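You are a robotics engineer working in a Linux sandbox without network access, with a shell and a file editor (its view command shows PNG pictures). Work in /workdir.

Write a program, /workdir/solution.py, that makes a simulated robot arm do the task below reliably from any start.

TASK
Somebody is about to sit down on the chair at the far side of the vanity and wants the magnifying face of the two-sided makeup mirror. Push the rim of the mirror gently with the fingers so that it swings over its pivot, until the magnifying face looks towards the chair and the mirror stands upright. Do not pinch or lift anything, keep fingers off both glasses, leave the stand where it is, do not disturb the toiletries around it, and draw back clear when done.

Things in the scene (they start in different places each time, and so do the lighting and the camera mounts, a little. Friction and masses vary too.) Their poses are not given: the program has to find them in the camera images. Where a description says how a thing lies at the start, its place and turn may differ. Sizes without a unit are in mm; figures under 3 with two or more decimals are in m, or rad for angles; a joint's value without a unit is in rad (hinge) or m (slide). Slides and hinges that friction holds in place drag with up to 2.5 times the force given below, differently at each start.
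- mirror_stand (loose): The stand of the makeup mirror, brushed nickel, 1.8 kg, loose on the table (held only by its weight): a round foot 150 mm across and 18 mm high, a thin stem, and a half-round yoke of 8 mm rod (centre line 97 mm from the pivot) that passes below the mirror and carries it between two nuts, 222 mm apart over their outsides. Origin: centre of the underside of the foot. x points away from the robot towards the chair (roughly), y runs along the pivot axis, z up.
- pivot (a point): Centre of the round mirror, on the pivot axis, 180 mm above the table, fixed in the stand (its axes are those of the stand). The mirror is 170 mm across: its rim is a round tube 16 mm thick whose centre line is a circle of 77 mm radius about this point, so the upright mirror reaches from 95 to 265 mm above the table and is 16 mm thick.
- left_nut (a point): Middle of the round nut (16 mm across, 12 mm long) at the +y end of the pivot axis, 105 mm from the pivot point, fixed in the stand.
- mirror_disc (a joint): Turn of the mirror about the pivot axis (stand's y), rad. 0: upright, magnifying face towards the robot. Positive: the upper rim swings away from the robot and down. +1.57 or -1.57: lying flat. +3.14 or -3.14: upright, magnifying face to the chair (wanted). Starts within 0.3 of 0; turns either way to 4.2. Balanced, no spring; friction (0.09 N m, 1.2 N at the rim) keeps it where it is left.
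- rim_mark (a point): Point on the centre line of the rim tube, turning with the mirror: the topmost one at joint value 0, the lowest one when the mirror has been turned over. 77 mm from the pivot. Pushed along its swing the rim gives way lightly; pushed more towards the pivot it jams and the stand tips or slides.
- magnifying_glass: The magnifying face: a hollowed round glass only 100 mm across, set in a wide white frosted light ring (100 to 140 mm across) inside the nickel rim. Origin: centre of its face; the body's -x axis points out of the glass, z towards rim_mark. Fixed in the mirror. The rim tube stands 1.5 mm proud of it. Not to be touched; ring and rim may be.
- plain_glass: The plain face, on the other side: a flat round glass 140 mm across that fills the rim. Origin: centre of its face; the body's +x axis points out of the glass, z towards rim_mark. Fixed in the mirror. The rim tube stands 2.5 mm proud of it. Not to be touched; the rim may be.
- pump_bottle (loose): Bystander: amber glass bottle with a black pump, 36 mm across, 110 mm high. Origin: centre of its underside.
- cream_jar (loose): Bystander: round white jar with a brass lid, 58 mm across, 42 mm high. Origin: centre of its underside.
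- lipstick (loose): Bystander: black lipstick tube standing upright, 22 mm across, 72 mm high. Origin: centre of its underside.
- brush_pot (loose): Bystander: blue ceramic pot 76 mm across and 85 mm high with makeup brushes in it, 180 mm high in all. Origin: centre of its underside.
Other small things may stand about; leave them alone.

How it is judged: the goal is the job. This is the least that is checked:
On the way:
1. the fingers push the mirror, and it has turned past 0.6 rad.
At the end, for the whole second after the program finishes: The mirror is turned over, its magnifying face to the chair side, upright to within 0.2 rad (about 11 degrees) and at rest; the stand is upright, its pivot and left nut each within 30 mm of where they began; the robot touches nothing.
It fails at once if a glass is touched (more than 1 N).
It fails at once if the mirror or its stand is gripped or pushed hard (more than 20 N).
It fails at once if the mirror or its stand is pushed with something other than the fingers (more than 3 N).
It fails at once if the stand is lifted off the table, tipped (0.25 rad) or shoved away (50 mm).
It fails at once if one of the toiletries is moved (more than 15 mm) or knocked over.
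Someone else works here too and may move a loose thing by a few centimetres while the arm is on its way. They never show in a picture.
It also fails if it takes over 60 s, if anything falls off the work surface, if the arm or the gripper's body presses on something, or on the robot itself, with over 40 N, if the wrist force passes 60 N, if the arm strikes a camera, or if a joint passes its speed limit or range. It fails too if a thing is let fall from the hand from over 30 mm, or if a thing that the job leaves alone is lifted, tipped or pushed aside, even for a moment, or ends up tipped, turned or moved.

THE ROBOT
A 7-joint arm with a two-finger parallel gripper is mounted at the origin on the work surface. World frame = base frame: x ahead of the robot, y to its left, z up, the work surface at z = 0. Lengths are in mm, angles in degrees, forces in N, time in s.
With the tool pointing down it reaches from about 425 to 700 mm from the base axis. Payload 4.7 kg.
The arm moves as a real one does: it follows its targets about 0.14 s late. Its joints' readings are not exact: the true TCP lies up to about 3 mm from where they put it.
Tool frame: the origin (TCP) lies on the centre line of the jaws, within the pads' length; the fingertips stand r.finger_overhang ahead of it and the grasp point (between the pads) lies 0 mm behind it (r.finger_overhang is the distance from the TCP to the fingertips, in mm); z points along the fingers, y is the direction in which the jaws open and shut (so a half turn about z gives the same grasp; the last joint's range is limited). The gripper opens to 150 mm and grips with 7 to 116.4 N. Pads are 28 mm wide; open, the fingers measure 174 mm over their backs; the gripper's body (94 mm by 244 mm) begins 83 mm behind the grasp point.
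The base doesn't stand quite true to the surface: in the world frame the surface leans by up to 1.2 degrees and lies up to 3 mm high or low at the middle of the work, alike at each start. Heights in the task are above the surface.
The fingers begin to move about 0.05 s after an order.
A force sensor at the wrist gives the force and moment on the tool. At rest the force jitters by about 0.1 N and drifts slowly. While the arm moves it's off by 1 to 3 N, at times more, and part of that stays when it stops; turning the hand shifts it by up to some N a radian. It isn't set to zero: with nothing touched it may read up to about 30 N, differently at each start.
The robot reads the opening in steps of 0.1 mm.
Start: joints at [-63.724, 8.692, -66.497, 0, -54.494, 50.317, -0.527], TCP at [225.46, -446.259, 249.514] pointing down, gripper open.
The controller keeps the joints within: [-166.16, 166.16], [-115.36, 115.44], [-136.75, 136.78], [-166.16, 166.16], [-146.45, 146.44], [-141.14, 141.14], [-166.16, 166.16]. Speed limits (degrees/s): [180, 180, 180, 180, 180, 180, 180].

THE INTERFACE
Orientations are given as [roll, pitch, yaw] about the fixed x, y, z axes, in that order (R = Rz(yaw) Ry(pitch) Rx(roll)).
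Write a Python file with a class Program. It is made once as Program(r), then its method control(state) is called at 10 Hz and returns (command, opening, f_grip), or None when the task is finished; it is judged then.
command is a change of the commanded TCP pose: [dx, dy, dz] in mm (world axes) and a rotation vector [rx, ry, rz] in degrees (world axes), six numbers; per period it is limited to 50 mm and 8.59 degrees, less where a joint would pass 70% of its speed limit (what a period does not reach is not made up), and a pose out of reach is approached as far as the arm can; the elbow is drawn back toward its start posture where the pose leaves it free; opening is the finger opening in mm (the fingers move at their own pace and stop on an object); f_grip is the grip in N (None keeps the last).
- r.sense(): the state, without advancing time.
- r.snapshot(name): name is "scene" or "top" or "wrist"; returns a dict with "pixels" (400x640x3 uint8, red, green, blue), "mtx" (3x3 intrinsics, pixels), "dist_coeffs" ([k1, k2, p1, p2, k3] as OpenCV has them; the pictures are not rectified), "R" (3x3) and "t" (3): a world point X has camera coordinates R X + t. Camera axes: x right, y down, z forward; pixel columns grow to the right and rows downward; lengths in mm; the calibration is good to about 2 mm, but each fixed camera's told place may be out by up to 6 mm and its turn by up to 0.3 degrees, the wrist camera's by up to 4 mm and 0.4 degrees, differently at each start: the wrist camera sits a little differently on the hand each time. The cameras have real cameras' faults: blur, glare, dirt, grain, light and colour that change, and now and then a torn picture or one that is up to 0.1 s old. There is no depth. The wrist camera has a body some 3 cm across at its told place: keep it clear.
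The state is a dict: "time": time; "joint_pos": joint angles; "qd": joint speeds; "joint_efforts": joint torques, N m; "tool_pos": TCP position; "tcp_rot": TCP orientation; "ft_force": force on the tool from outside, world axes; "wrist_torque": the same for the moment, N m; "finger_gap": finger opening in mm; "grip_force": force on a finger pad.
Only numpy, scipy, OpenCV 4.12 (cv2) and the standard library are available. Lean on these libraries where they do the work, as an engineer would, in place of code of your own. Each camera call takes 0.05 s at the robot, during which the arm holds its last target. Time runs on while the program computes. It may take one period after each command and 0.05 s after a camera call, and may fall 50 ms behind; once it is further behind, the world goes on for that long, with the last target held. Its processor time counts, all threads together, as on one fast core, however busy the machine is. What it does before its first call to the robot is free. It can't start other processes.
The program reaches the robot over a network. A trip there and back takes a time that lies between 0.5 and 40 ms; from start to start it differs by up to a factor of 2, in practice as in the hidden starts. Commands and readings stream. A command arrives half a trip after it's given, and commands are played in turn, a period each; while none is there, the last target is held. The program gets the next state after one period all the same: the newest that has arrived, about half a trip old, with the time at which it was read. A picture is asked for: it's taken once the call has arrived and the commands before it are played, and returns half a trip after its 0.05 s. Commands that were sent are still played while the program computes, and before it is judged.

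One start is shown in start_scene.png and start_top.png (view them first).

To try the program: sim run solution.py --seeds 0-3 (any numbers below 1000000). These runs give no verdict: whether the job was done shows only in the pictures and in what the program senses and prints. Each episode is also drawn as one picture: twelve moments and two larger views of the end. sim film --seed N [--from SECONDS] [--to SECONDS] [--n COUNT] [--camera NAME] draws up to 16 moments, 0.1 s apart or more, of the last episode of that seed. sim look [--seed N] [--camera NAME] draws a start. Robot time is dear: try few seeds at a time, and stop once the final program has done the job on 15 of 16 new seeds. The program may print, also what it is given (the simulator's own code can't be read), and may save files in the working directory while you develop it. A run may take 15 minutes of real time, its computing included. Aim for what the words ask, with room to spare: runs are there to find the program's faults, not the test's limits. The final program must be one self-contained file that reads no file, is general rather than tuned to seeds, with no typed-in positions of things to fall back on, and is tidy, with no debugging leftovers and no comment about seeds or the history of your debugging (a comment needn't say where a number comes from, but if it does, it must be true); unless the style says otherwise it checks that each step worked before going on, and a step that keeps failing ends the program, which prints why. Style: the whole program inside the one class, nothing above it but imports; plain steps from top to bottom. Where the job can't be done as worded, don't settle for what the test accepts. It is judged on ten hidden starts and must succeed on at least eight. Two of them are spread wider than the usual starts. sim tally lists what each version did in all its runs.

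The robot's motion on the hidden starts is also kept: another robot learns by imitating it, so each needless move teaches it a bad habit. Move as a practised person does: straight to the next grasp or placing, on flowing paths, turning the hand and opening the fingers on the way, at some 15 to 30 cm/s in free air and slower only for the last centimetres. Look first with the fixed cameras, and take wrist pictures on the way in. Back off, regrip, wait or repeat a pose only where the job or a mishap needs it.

View /workdir/start_scene.png

View /workdir/start_top.png

```bash
cd /workdir; ls -la; sim --help; sim run --help; sim look --help; sim film --help; nproc; python3 -V
```

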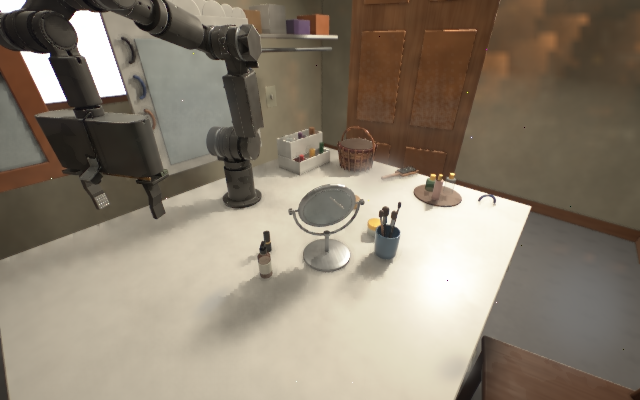

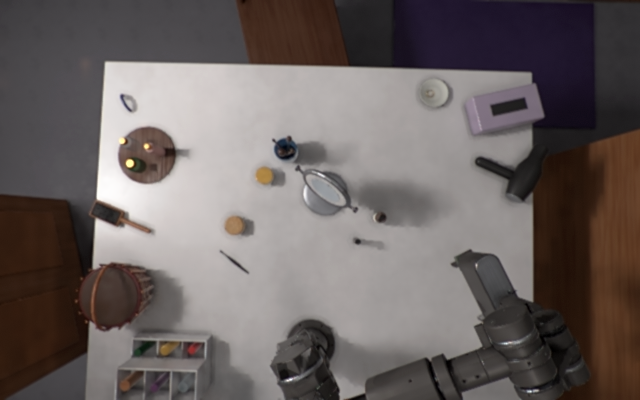

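```text
total 484
drwxr-xr-x  3 agent agent   4096 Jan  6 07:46 .
drwxr-xr-x 23 root  root    4096 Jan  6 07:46 ..
drwxr-xr-x  2 agent agent   4096 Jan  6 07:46 pics
-rw-r--r--  1 agent agent 236288 Jan  1  1970 start_scene.png
-rw-r--r--  1 agent agent 243395 Jan  1  1970 start_top.png
usage: sim [-h] {run,look,film,tally} ...

positional arguments:
  {run,look,film,tally}

options:
  -h, --help            show this help message and exit
usage: sim run [-h] [--seeds SEEDS] [--film] program

positional arguments:
  program

options:
  -h, --help     show this help message and exit
  --seeds SEEDS
  --film
usage: sim look [-h] [--seed SEED] [--camera CAMERA]

options:
  -h, --help       show this help message and exit
  --seed SEED
  --camera CAMERA
usage: sim film [-h] [--seed SEED] [--from START] [--to STOP] [--n N]
                [--camera CAMERA]

options:
  -h, --help       show this help message and exit
  --seed SEED
  --from START
  --to STOP
  --n N
  --camera CAMERA
4
Python 3.13.15
```

```bash
cd /workdir; mkdir -p data; cat > cap.py <<'E'
import numpy as np, pickle, time
class Program:
    def __init__(s,r):
        s.r=r
    def control(s,st):
        d={n:s.r.snapshot(n) for n in ("scene","top","wrist")}
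        d['st']=st
        import os
        k=len(os.listdir('/workdir/data'))
        pickle.dump(d,open(f'/workdir/data/c{k:02d}.pkl','wb'))
        if k==0:
            print(st, s.r.finger_overhang, [a for a in dir(s.r) if a[0]!='_'])
            for n in ("scene","top","wrist"): print(n,{a:b for a,b in d[n].items() if a!='pixels'})
        return None
E
time sim run cap.py --seeds 0-7; ls data pics; python3 -c "import cv2,scipy,matplotlib"
```

```text
seed 0: ran (1.55 s)
  peaks (forces smoothed over 0.04 s; joint_speed as a share of its limit): {'wrist_N': 0.37, 'joint_speed': 0.0}
seed 1: ran (1.55 s)
  peaks (forces smoothed over 0.04 s; joint_speed as a share of its limit): {'wrist_N': 0.37, 'joint_speed': 0.0}
seed 2: ran (1.56 s)
  peaks (forces smoothed over 0.04 s; joint_speed as a share of its limit): {'wrist_N': 0.37, 'joint_speed': 0.0}
seed 3: ran (1.52 s)
  peaks (forces smoothed over 0.04 s; joint_speed as a share of its limit): {'wrist_N': 0.37, 'joint_speed': 0.0}
  printed:
    {'time': 0.0, 'joint_pos': array([-64.03784229,   9.06751006, -66.51806208,   0.25511324,
           -54.79033873,  50.58252645,  -0.51243663]), 'qd': array([ 0.08842763,  0.03602388,  0.09044938, -0.00530397,  0.02920462,
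           -0.04197933,  0.00462237]), 'joint_efforts': array([ 4.67185087e-01, -2.81567494e+01,  3.46260202e+01, -7.98674185e-01,
            2.91859025e+00,  7.29351694e-02,  2.68550928e-02]), 'tool_pos': array([ 223.04116153, -443.14213599,  245.64275728]), 'tcp_rot': array([179.74432169,  -0.95604304, 116.54230057]), 'ft_force': array([ 6.69391895, -0.14079143,  0.40270269]), 'wrist_torque': array([-0.00117839, -0.08743649, -0.06067711]), 'grip_force': 0.0, 'finger_gap': 150.007} 11.0 ['PlanningError', 'finger_overhang', 'sense', 'snapshot']
    scene {'mtx': array([[273.2962963,   0.       , 319.5      ],
           [  0.       , 273.2962963, 199.5      ],
           [  0.       ,   0.       ,   1.       ]]), 'dist_coeffs': array([-0.0058,  0.0002,  0.    ,  0.    ,  0.    ]), 'R': array([[ 0.74655518,  0.66508964, -0.01763874],
           [ 0.34799097, -0.41293715, -0.84165622],
           [-0.56706053,  0.62220469, -0.53972556]]), 't': array([-339.27318962,  -62.03296729, 1211.83408392])}
    top {'mtx': array([[391.81,   0.  , 319.48],
           [  0.  , 391.29, 198.18],
           [  0.  ,   0.  ,   1.  ]]), 'dist_coeffs': array([-0.05131,  0.06301, -0.00028,  0.00131, -0.0217 ]), 'R': array([[ 0.02318742, -0.99965257, -0.01253341],
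           [-0.99903856, -0.02270297, -0.03750365],
           [ 0.03720607,  0.01339097, -0.99921789]]), 't': array([ -21.44000208,  477.63625502, 1311.45723405])}
    wrist {'mtx': array([[195.97333333,   0.        , 327.43333333],
           [  0.        , 195.9       , 203.44666667],
           [  0.        ,   0.        ,   1.        ]]), 'dist_coeffs': array([0., 0., 0., 0., 0.]), 'R': array([[-0.89481929, -0.44640495, -0.00458944],
           [-0.43239942,  0.86409665,  0.25761934],
           [-0.11103683,  0.23250722, -0.96623559]]), 't': array([2.54581053e-01, 4.45132484e+02, 5.69452609e+02])}
seed 4: ran (1.55 s)
  peaks (forces smoothed over 0.04 s; joint_speed as a share of its limit): {'wrist_N': 0.37, 'joint_speed': 0.0}
seed 5: ran (1.56 s)
  peaks (forces smoothed over 0.04 s; joint_speed as a share of its limit): {'wrist_N': 0.37, 'joint_speed': 0.0}
seed 6: ran (1.53 s)
  peaks (forces smoothed over 0.04 s; joint_speed as a share of its limit): {'wrist_N': 0.37, 'joint_speed': 0.0}
seed 7: ran (1.52 s)
  peaks (forces smoothed over 0.04 s; joint_speed as a share of its limit): {'wrist_N': 0.37, 'joint_speed': 0.0}
8 run
data:
c00.pkl
c01.pkl
c02.pkl
c03.pkl
c04.pkl
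c05.pkl
c06.pkl
c07.pkl

pics:

real	0m9.069s
user	0m0.026s
sys	0m0.004s
Traceback (most recent call last):
  File "<string>", line 1, in <module>
    import cv2,scipy,matplotlib
ModuleNotFoundError: No module named 'matplotlib'
```

```bash
cd /workdir; cat > v.py <<'E'
import pickle,cv2,numpy as np,glob
D=[pickle.load(open(f,'rb')) for f in sorted(glob.glob('data/c*.pkl'))]
def tile(ims,c): return np.vstack([np.hstack(ims[i:i+c]) for i in range(0,len(ims),c)])
cv2.imwrite('a.png',tile([cv2.resize(d['top']['pixels'][100:290,210:430,::-1],None,fx=2.2,fy=2.2,interpolation=cv2.INTER_CUBIC) for d in D],4))
cv2.imwrite('b.png',tile([cv2.resize(d['scene']['pixels'][130:320,210:430,::-1],None,fx=2.2,fy=2.2,interpolation=cv2.INTER_CUBIC) for d in D],4))
cv2.imwrite('c.png',tile([d['wrist']['pixels'][:,:,::-1] for d in D[:4]],2))
from scipy.spatial.transform import Rotation as Ro
for d in D:
    st=d['st'];Rt=Ro.from_euler('xyz',st['tcp_rot'],degrees=True).as_matrix()
    w=d['wrist'];C=-w['R'].T@w['t']
    print([(-d[n]['R'].T@d[n]['t']).round() for n in('scene','top')],(Rt.T@(C-st['tool_pos'])).round(1),(w['R']@Rt).round(3).tolist())
E
python3 v.py
```

View /workdir/a.png

View /workdir/b.png

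View /workdir/c.png

```text
[array([ 962., -554.,  596.]), array([ 429.,  -28., 1328.])] [ -77.5   -2.7 -191.2] [[0.0, -1.0, 0.0], [0.97, 0.0, -0.241], [0.241, 0.0, 0.97]]
[array([ 963., -539.,  595.]), array([ 416.,  -11., 1327.])] [ -77.5   -2.7 -191.3] [[0.0, -1.0, 0.0], [0.97, 0.0, -0.241], [0.241, 0.0, 0.97]]
[array([ 944., -545.,  609.]), array([ 421.,  -39., 1301.])] [ -77.5   -2.7 -191.2] [[0.0, -1.0, 0.0], [0.97, 0.0, -0.241], [0.241, 0.0, 0.97]]
[array([ 946., -566.,  571.]), array([ 404.,  -28., 1322.])] [ -77.5   -2.7 -191.3] [[0.0, -1.0, 0.0], [0.97, 0.0, -0.241], [0.241, 0.0, 0.97]]
[array([ 950., -557.,  595.]), array([ 414.,  -16., 1313.])] [ -77.5   -2.7 -191.3] [[0.0, -1.0, 0.0], [0.97, 0.0, -0.241], [0.241, 0.0, 0.97]]
[array([ 937., -562.,  570.]), array([ 401.,  -38., 1306.])] [ -77.5   -2.7 -191.3] [[0.0, -1.0, 0.0], [0.97, 0.0, -0.241], [0.241, 0.0, 0.97]]
[array([ 960., -529.,  596.]), array([ 405.,  -41., 1326.])] [ -77.5   -2.7 -191.3] [[0.0, -1.0, 0.0], [0.97, 0.0, -0.241], [0.241, 0.0, 0.97]]
[array([ 945., -551.,  602.]), array([ 441.,  -42., 1315.])] [ -77.5   -2.7 -191.2] [[0.0, -1.0, 0.0], [0.97, 0.0, -0.241], [0.241, 0.0, 0.97]]
```

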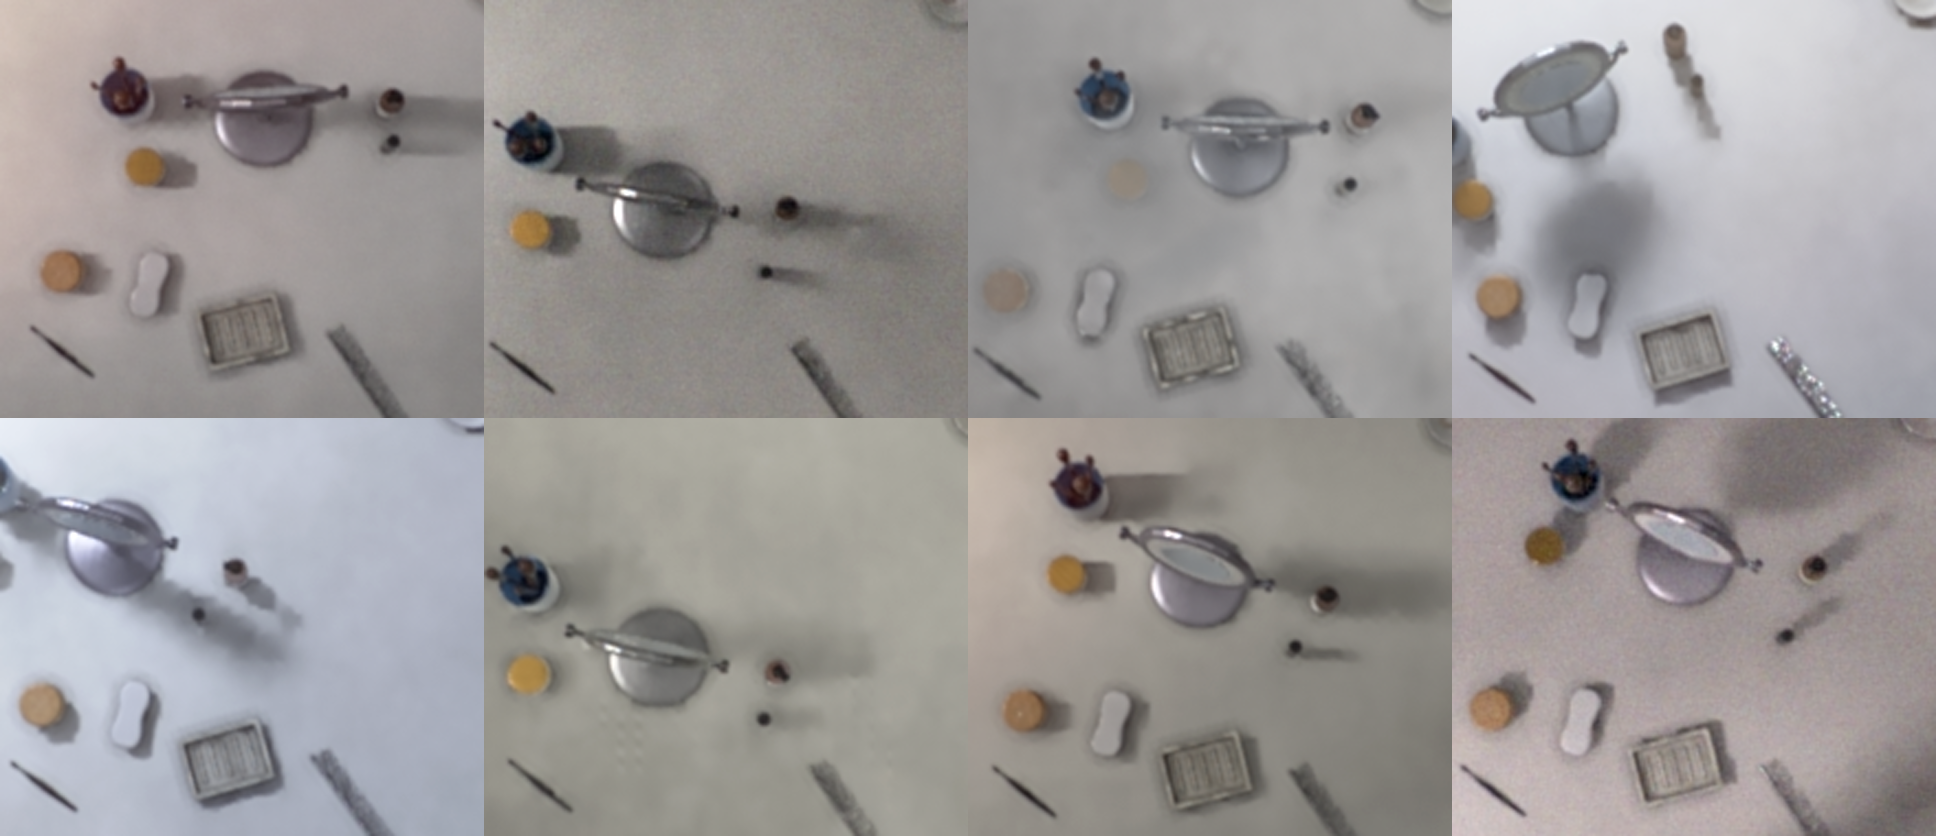

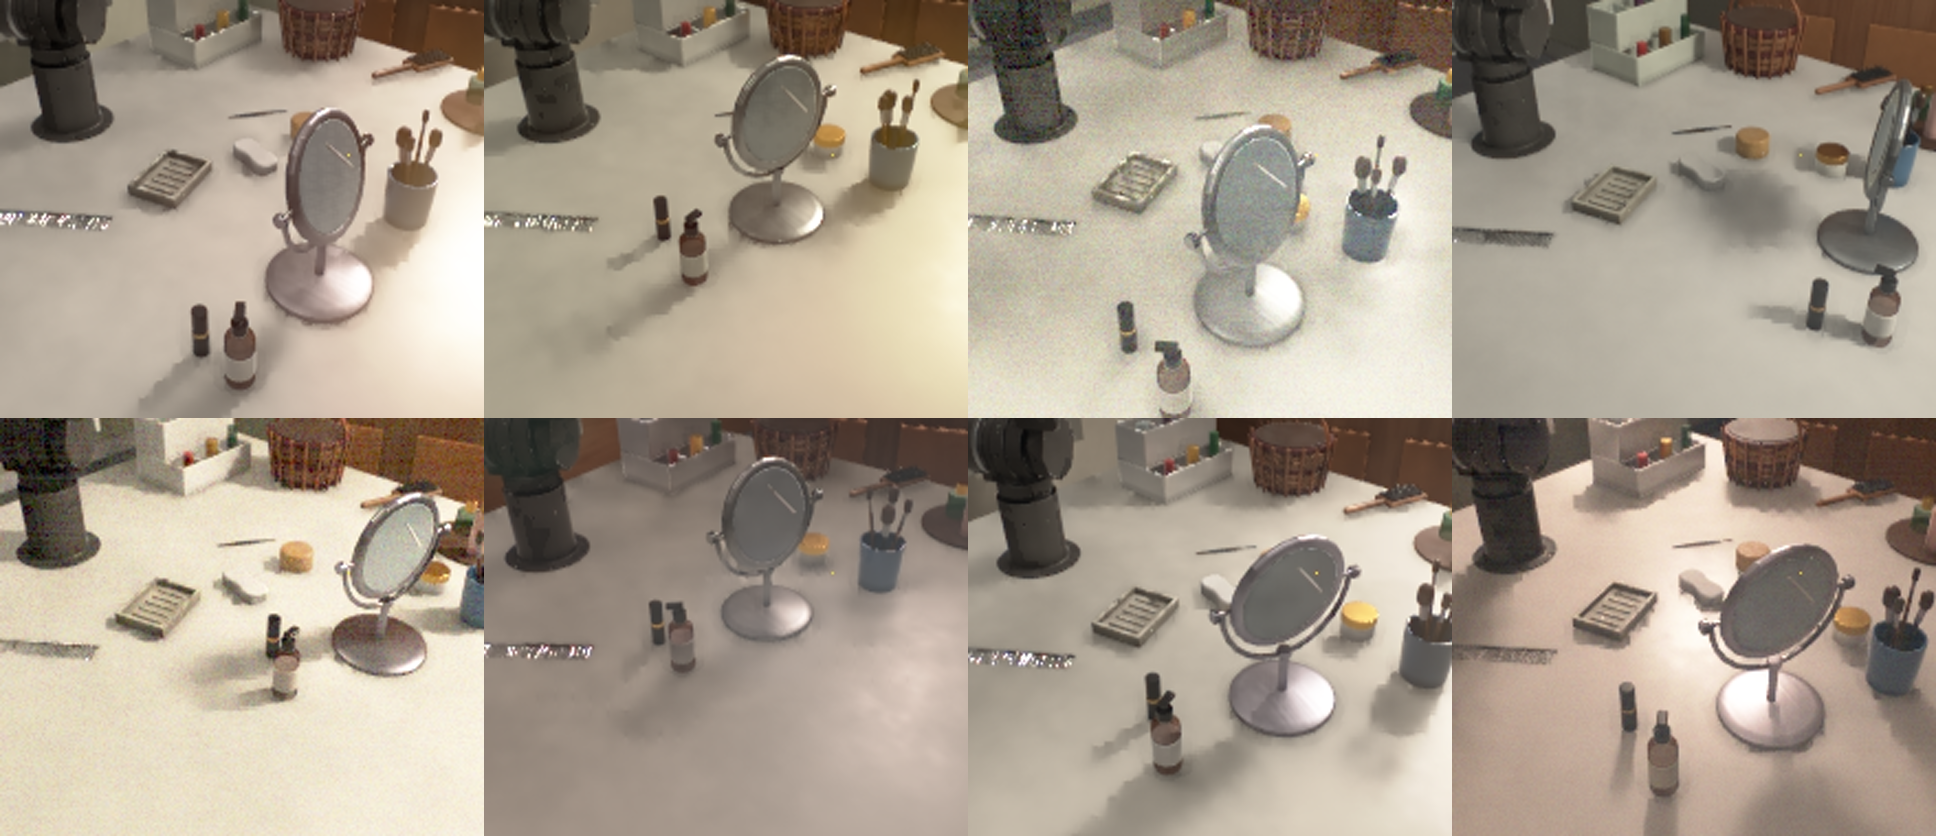

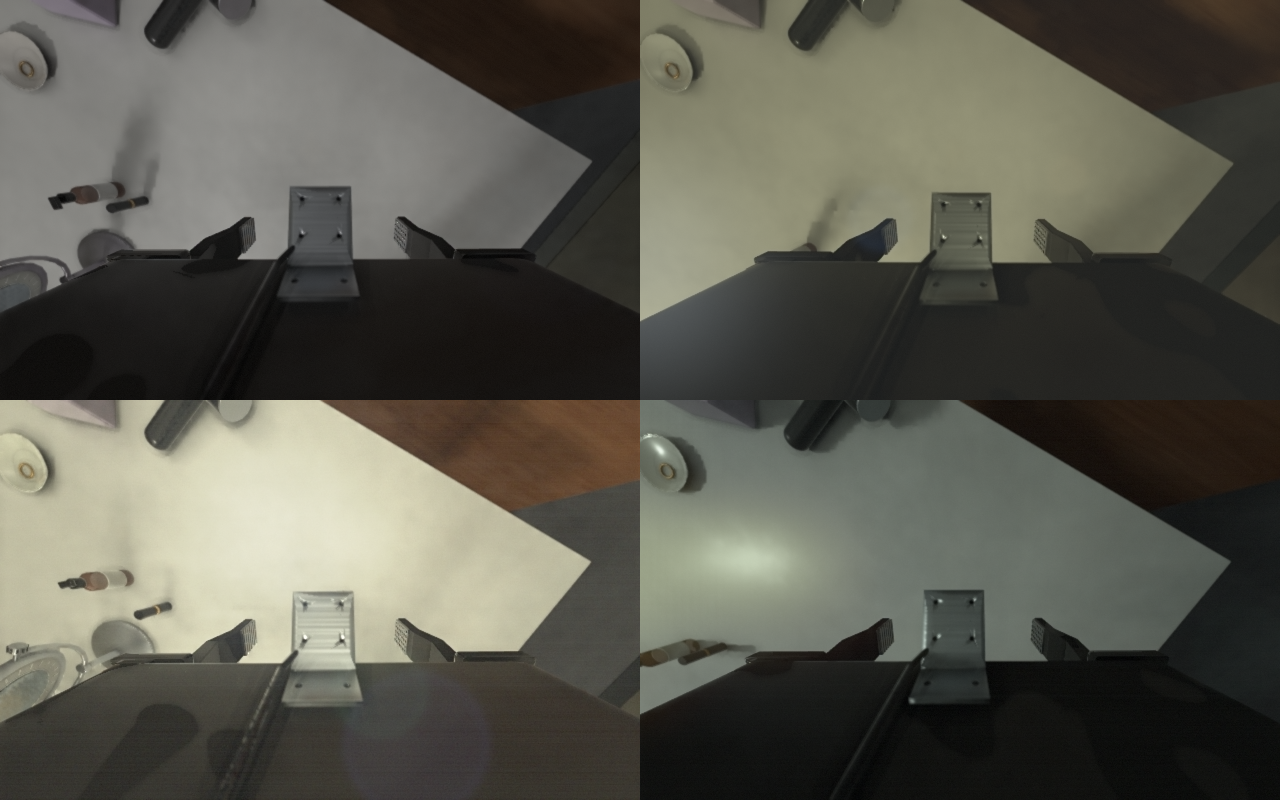

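```bash
cd /workdir; cat > det0.py <<'E'
import pickle,cv2,numpy as np,glob,time
from scipy.ndimage import maximum_filter
def proj(s,X):
    P=X@s['R'].T+s['t']; x=P[...,0]/P[...,2]; y=P[...,1]/P[...,2]
    k1,k2,p1,p2,k3=s['dist_coeffs']; r2=x*x+y*y; f=1+r2*(k1+r2*(k2+r2*k3))
    u=x*f+2*p1*x*y+p2*(r2+2*x*x); v=y*f+p1*(r2+2*y*y)+2*p2*x*y
    K=s['mtx']; return np.stack([K[0,0]*u+K[0,2],K[1,1]*v+K[1,2]],-1)
def feet(d):
    xs=np.arange(200,900,3.);ys=np.arange(-450,450,3.)
    X,Y=np.meshgrid(xs,ys,indexing='ij'); G=np.stack([X,Y,X*0+4],-1)
    a=np.arange(-28,29)*3.;A,B=np.meshgrid(a,a,indexing='ij');r=np.hypot(A,B)+1e-9
    w=np.exp(-.5*((r-75)/2.5)**2);w/=w.sum()
    out=[]
    for n in('top','scene'):
        s=d[n];uv=proj(s,G).astype('f4')
        g=cv2.remap(cv2.cvtColor(s['pixels'],cv2.COLOR_RGB2GRAY).astype('f4'),uv,None,cv2.INTER_LINEAR)
        g=cv2.GaussianBlur(np.log(g+10),(0,0),1.0)
        ga,gb=np.gradient(g);m=ga*ga+gb*gb+.015**2
        sc=cv2.filter2D((ga*ga-gb*gb)/m,-1,w*(A*A-B*B)/r**2)+cv2.filter2D(2*ga*gb/m,-1,w*2*A*B/r**2)
        out.append(sc)
    tot=sum(cv2.dilate(o,np.ones((5,5))) for o in out)+.2*sum(out)
    pk=np.argwhere(tot==maximum_filter(tot,15));pk=pk[np.argsort(-tot[tuple(pk.T)])][:3]
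    return [(xs[i],ys[j],round(float(tot[i,j]),2)) for i,j in pk],[(round(float(o.max()),2),xs[np.unravel_index(o.argmax(),o.shape)[0]],ys[np.unravel_index(o.argmax(),o.shape)[1]]) for o in out]
if __name__=='__main__':
  np.set_printoptions(legacy='1.25')
  for f in sorted(glob.glob('data/c*.pkl')):
    d=pickle.load(open(f,'rb'));t=time.time();print(f,feet(d),time.time()-t, d['st']['tool_pos'].round())
E
python3 det0.py
```

```text
data/c00.pkl ([(629.0, -42.0, 1.51), (308.0, -18.0, 1.08), (872.0, -417.0, 0.71)], [(0.63, 629.0, -42.0), (0.65, 635.0, -48.0)]) 0.03126263618469238 [ 223. -443.  246.]
data/c01.pkl ([(509.0, 54.0, 1.59), (494.0, 216.0, 0.69), (572.0, 195.0, 0.66)], [(0.6, 515.0, 57.0), (0.74, 503.0, 60.0)]) 0.025095224380493164 [ 223. -443.  246.]
data/c02.pkl ([(608.0, -87.0, 1.46), (296.0, -12.0, 1.16), (872.0, -399.0, 0.61)], [(0.56, 608.0, -84.0), (0.67, 605.0, -90.0)]) 0.025043725967407227 [ 223. -443.  246.]
data/c03.pkl ([(674.0, 153.0, 1.46), (290.0, -6.0, 1.18), (482.0, 111.0, 0.93)], [(0.54, 290.0, -3.0), (0.77, 683.0, 144.0)]) 0.0251462459564209 [ 223. -443.  246.]
data/c04.pkl ([(626.0, 153.0, 1.72), (290.0, -24.0, 1.12), (344.0, 255.0, 0.76)], [(0.67, 626.0, 153.0), (0.77, 632.0, 147.0)]) 0.024752140045166016 [ 223. -443.  246.]
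data/c05.pkl ([(458.0, 90.0, 1.6), (461.0, 231.0, 0.64), (866.0, -405.0, 0.62)], [(0.65, 461.0, 87.0), (0.69, 455.0, 96.0)]) 0.02503824234008789 [ 223. -443.  246.]
data/c06.pkl ([(587.0, 3.0, 1.59), (293.0, -18.0, 1.05), (608.0, 159.0, 0.83)], [(0.63, 587.0, 0.0), (0.71, 587.0, 6.0)]) 0.024704933166503906 [ 223. -443.  246.]
data/c07.pkl ([(626.0, -21.0, 1.54), (317.0, -24.0, 1.01), (659.0, 216.0, 0.63)], [(0.6, 620.0, -27.0), (0.7, 629.0, -18.0)]) 0.02519845962524414 [ 223. -443.  246.]
```

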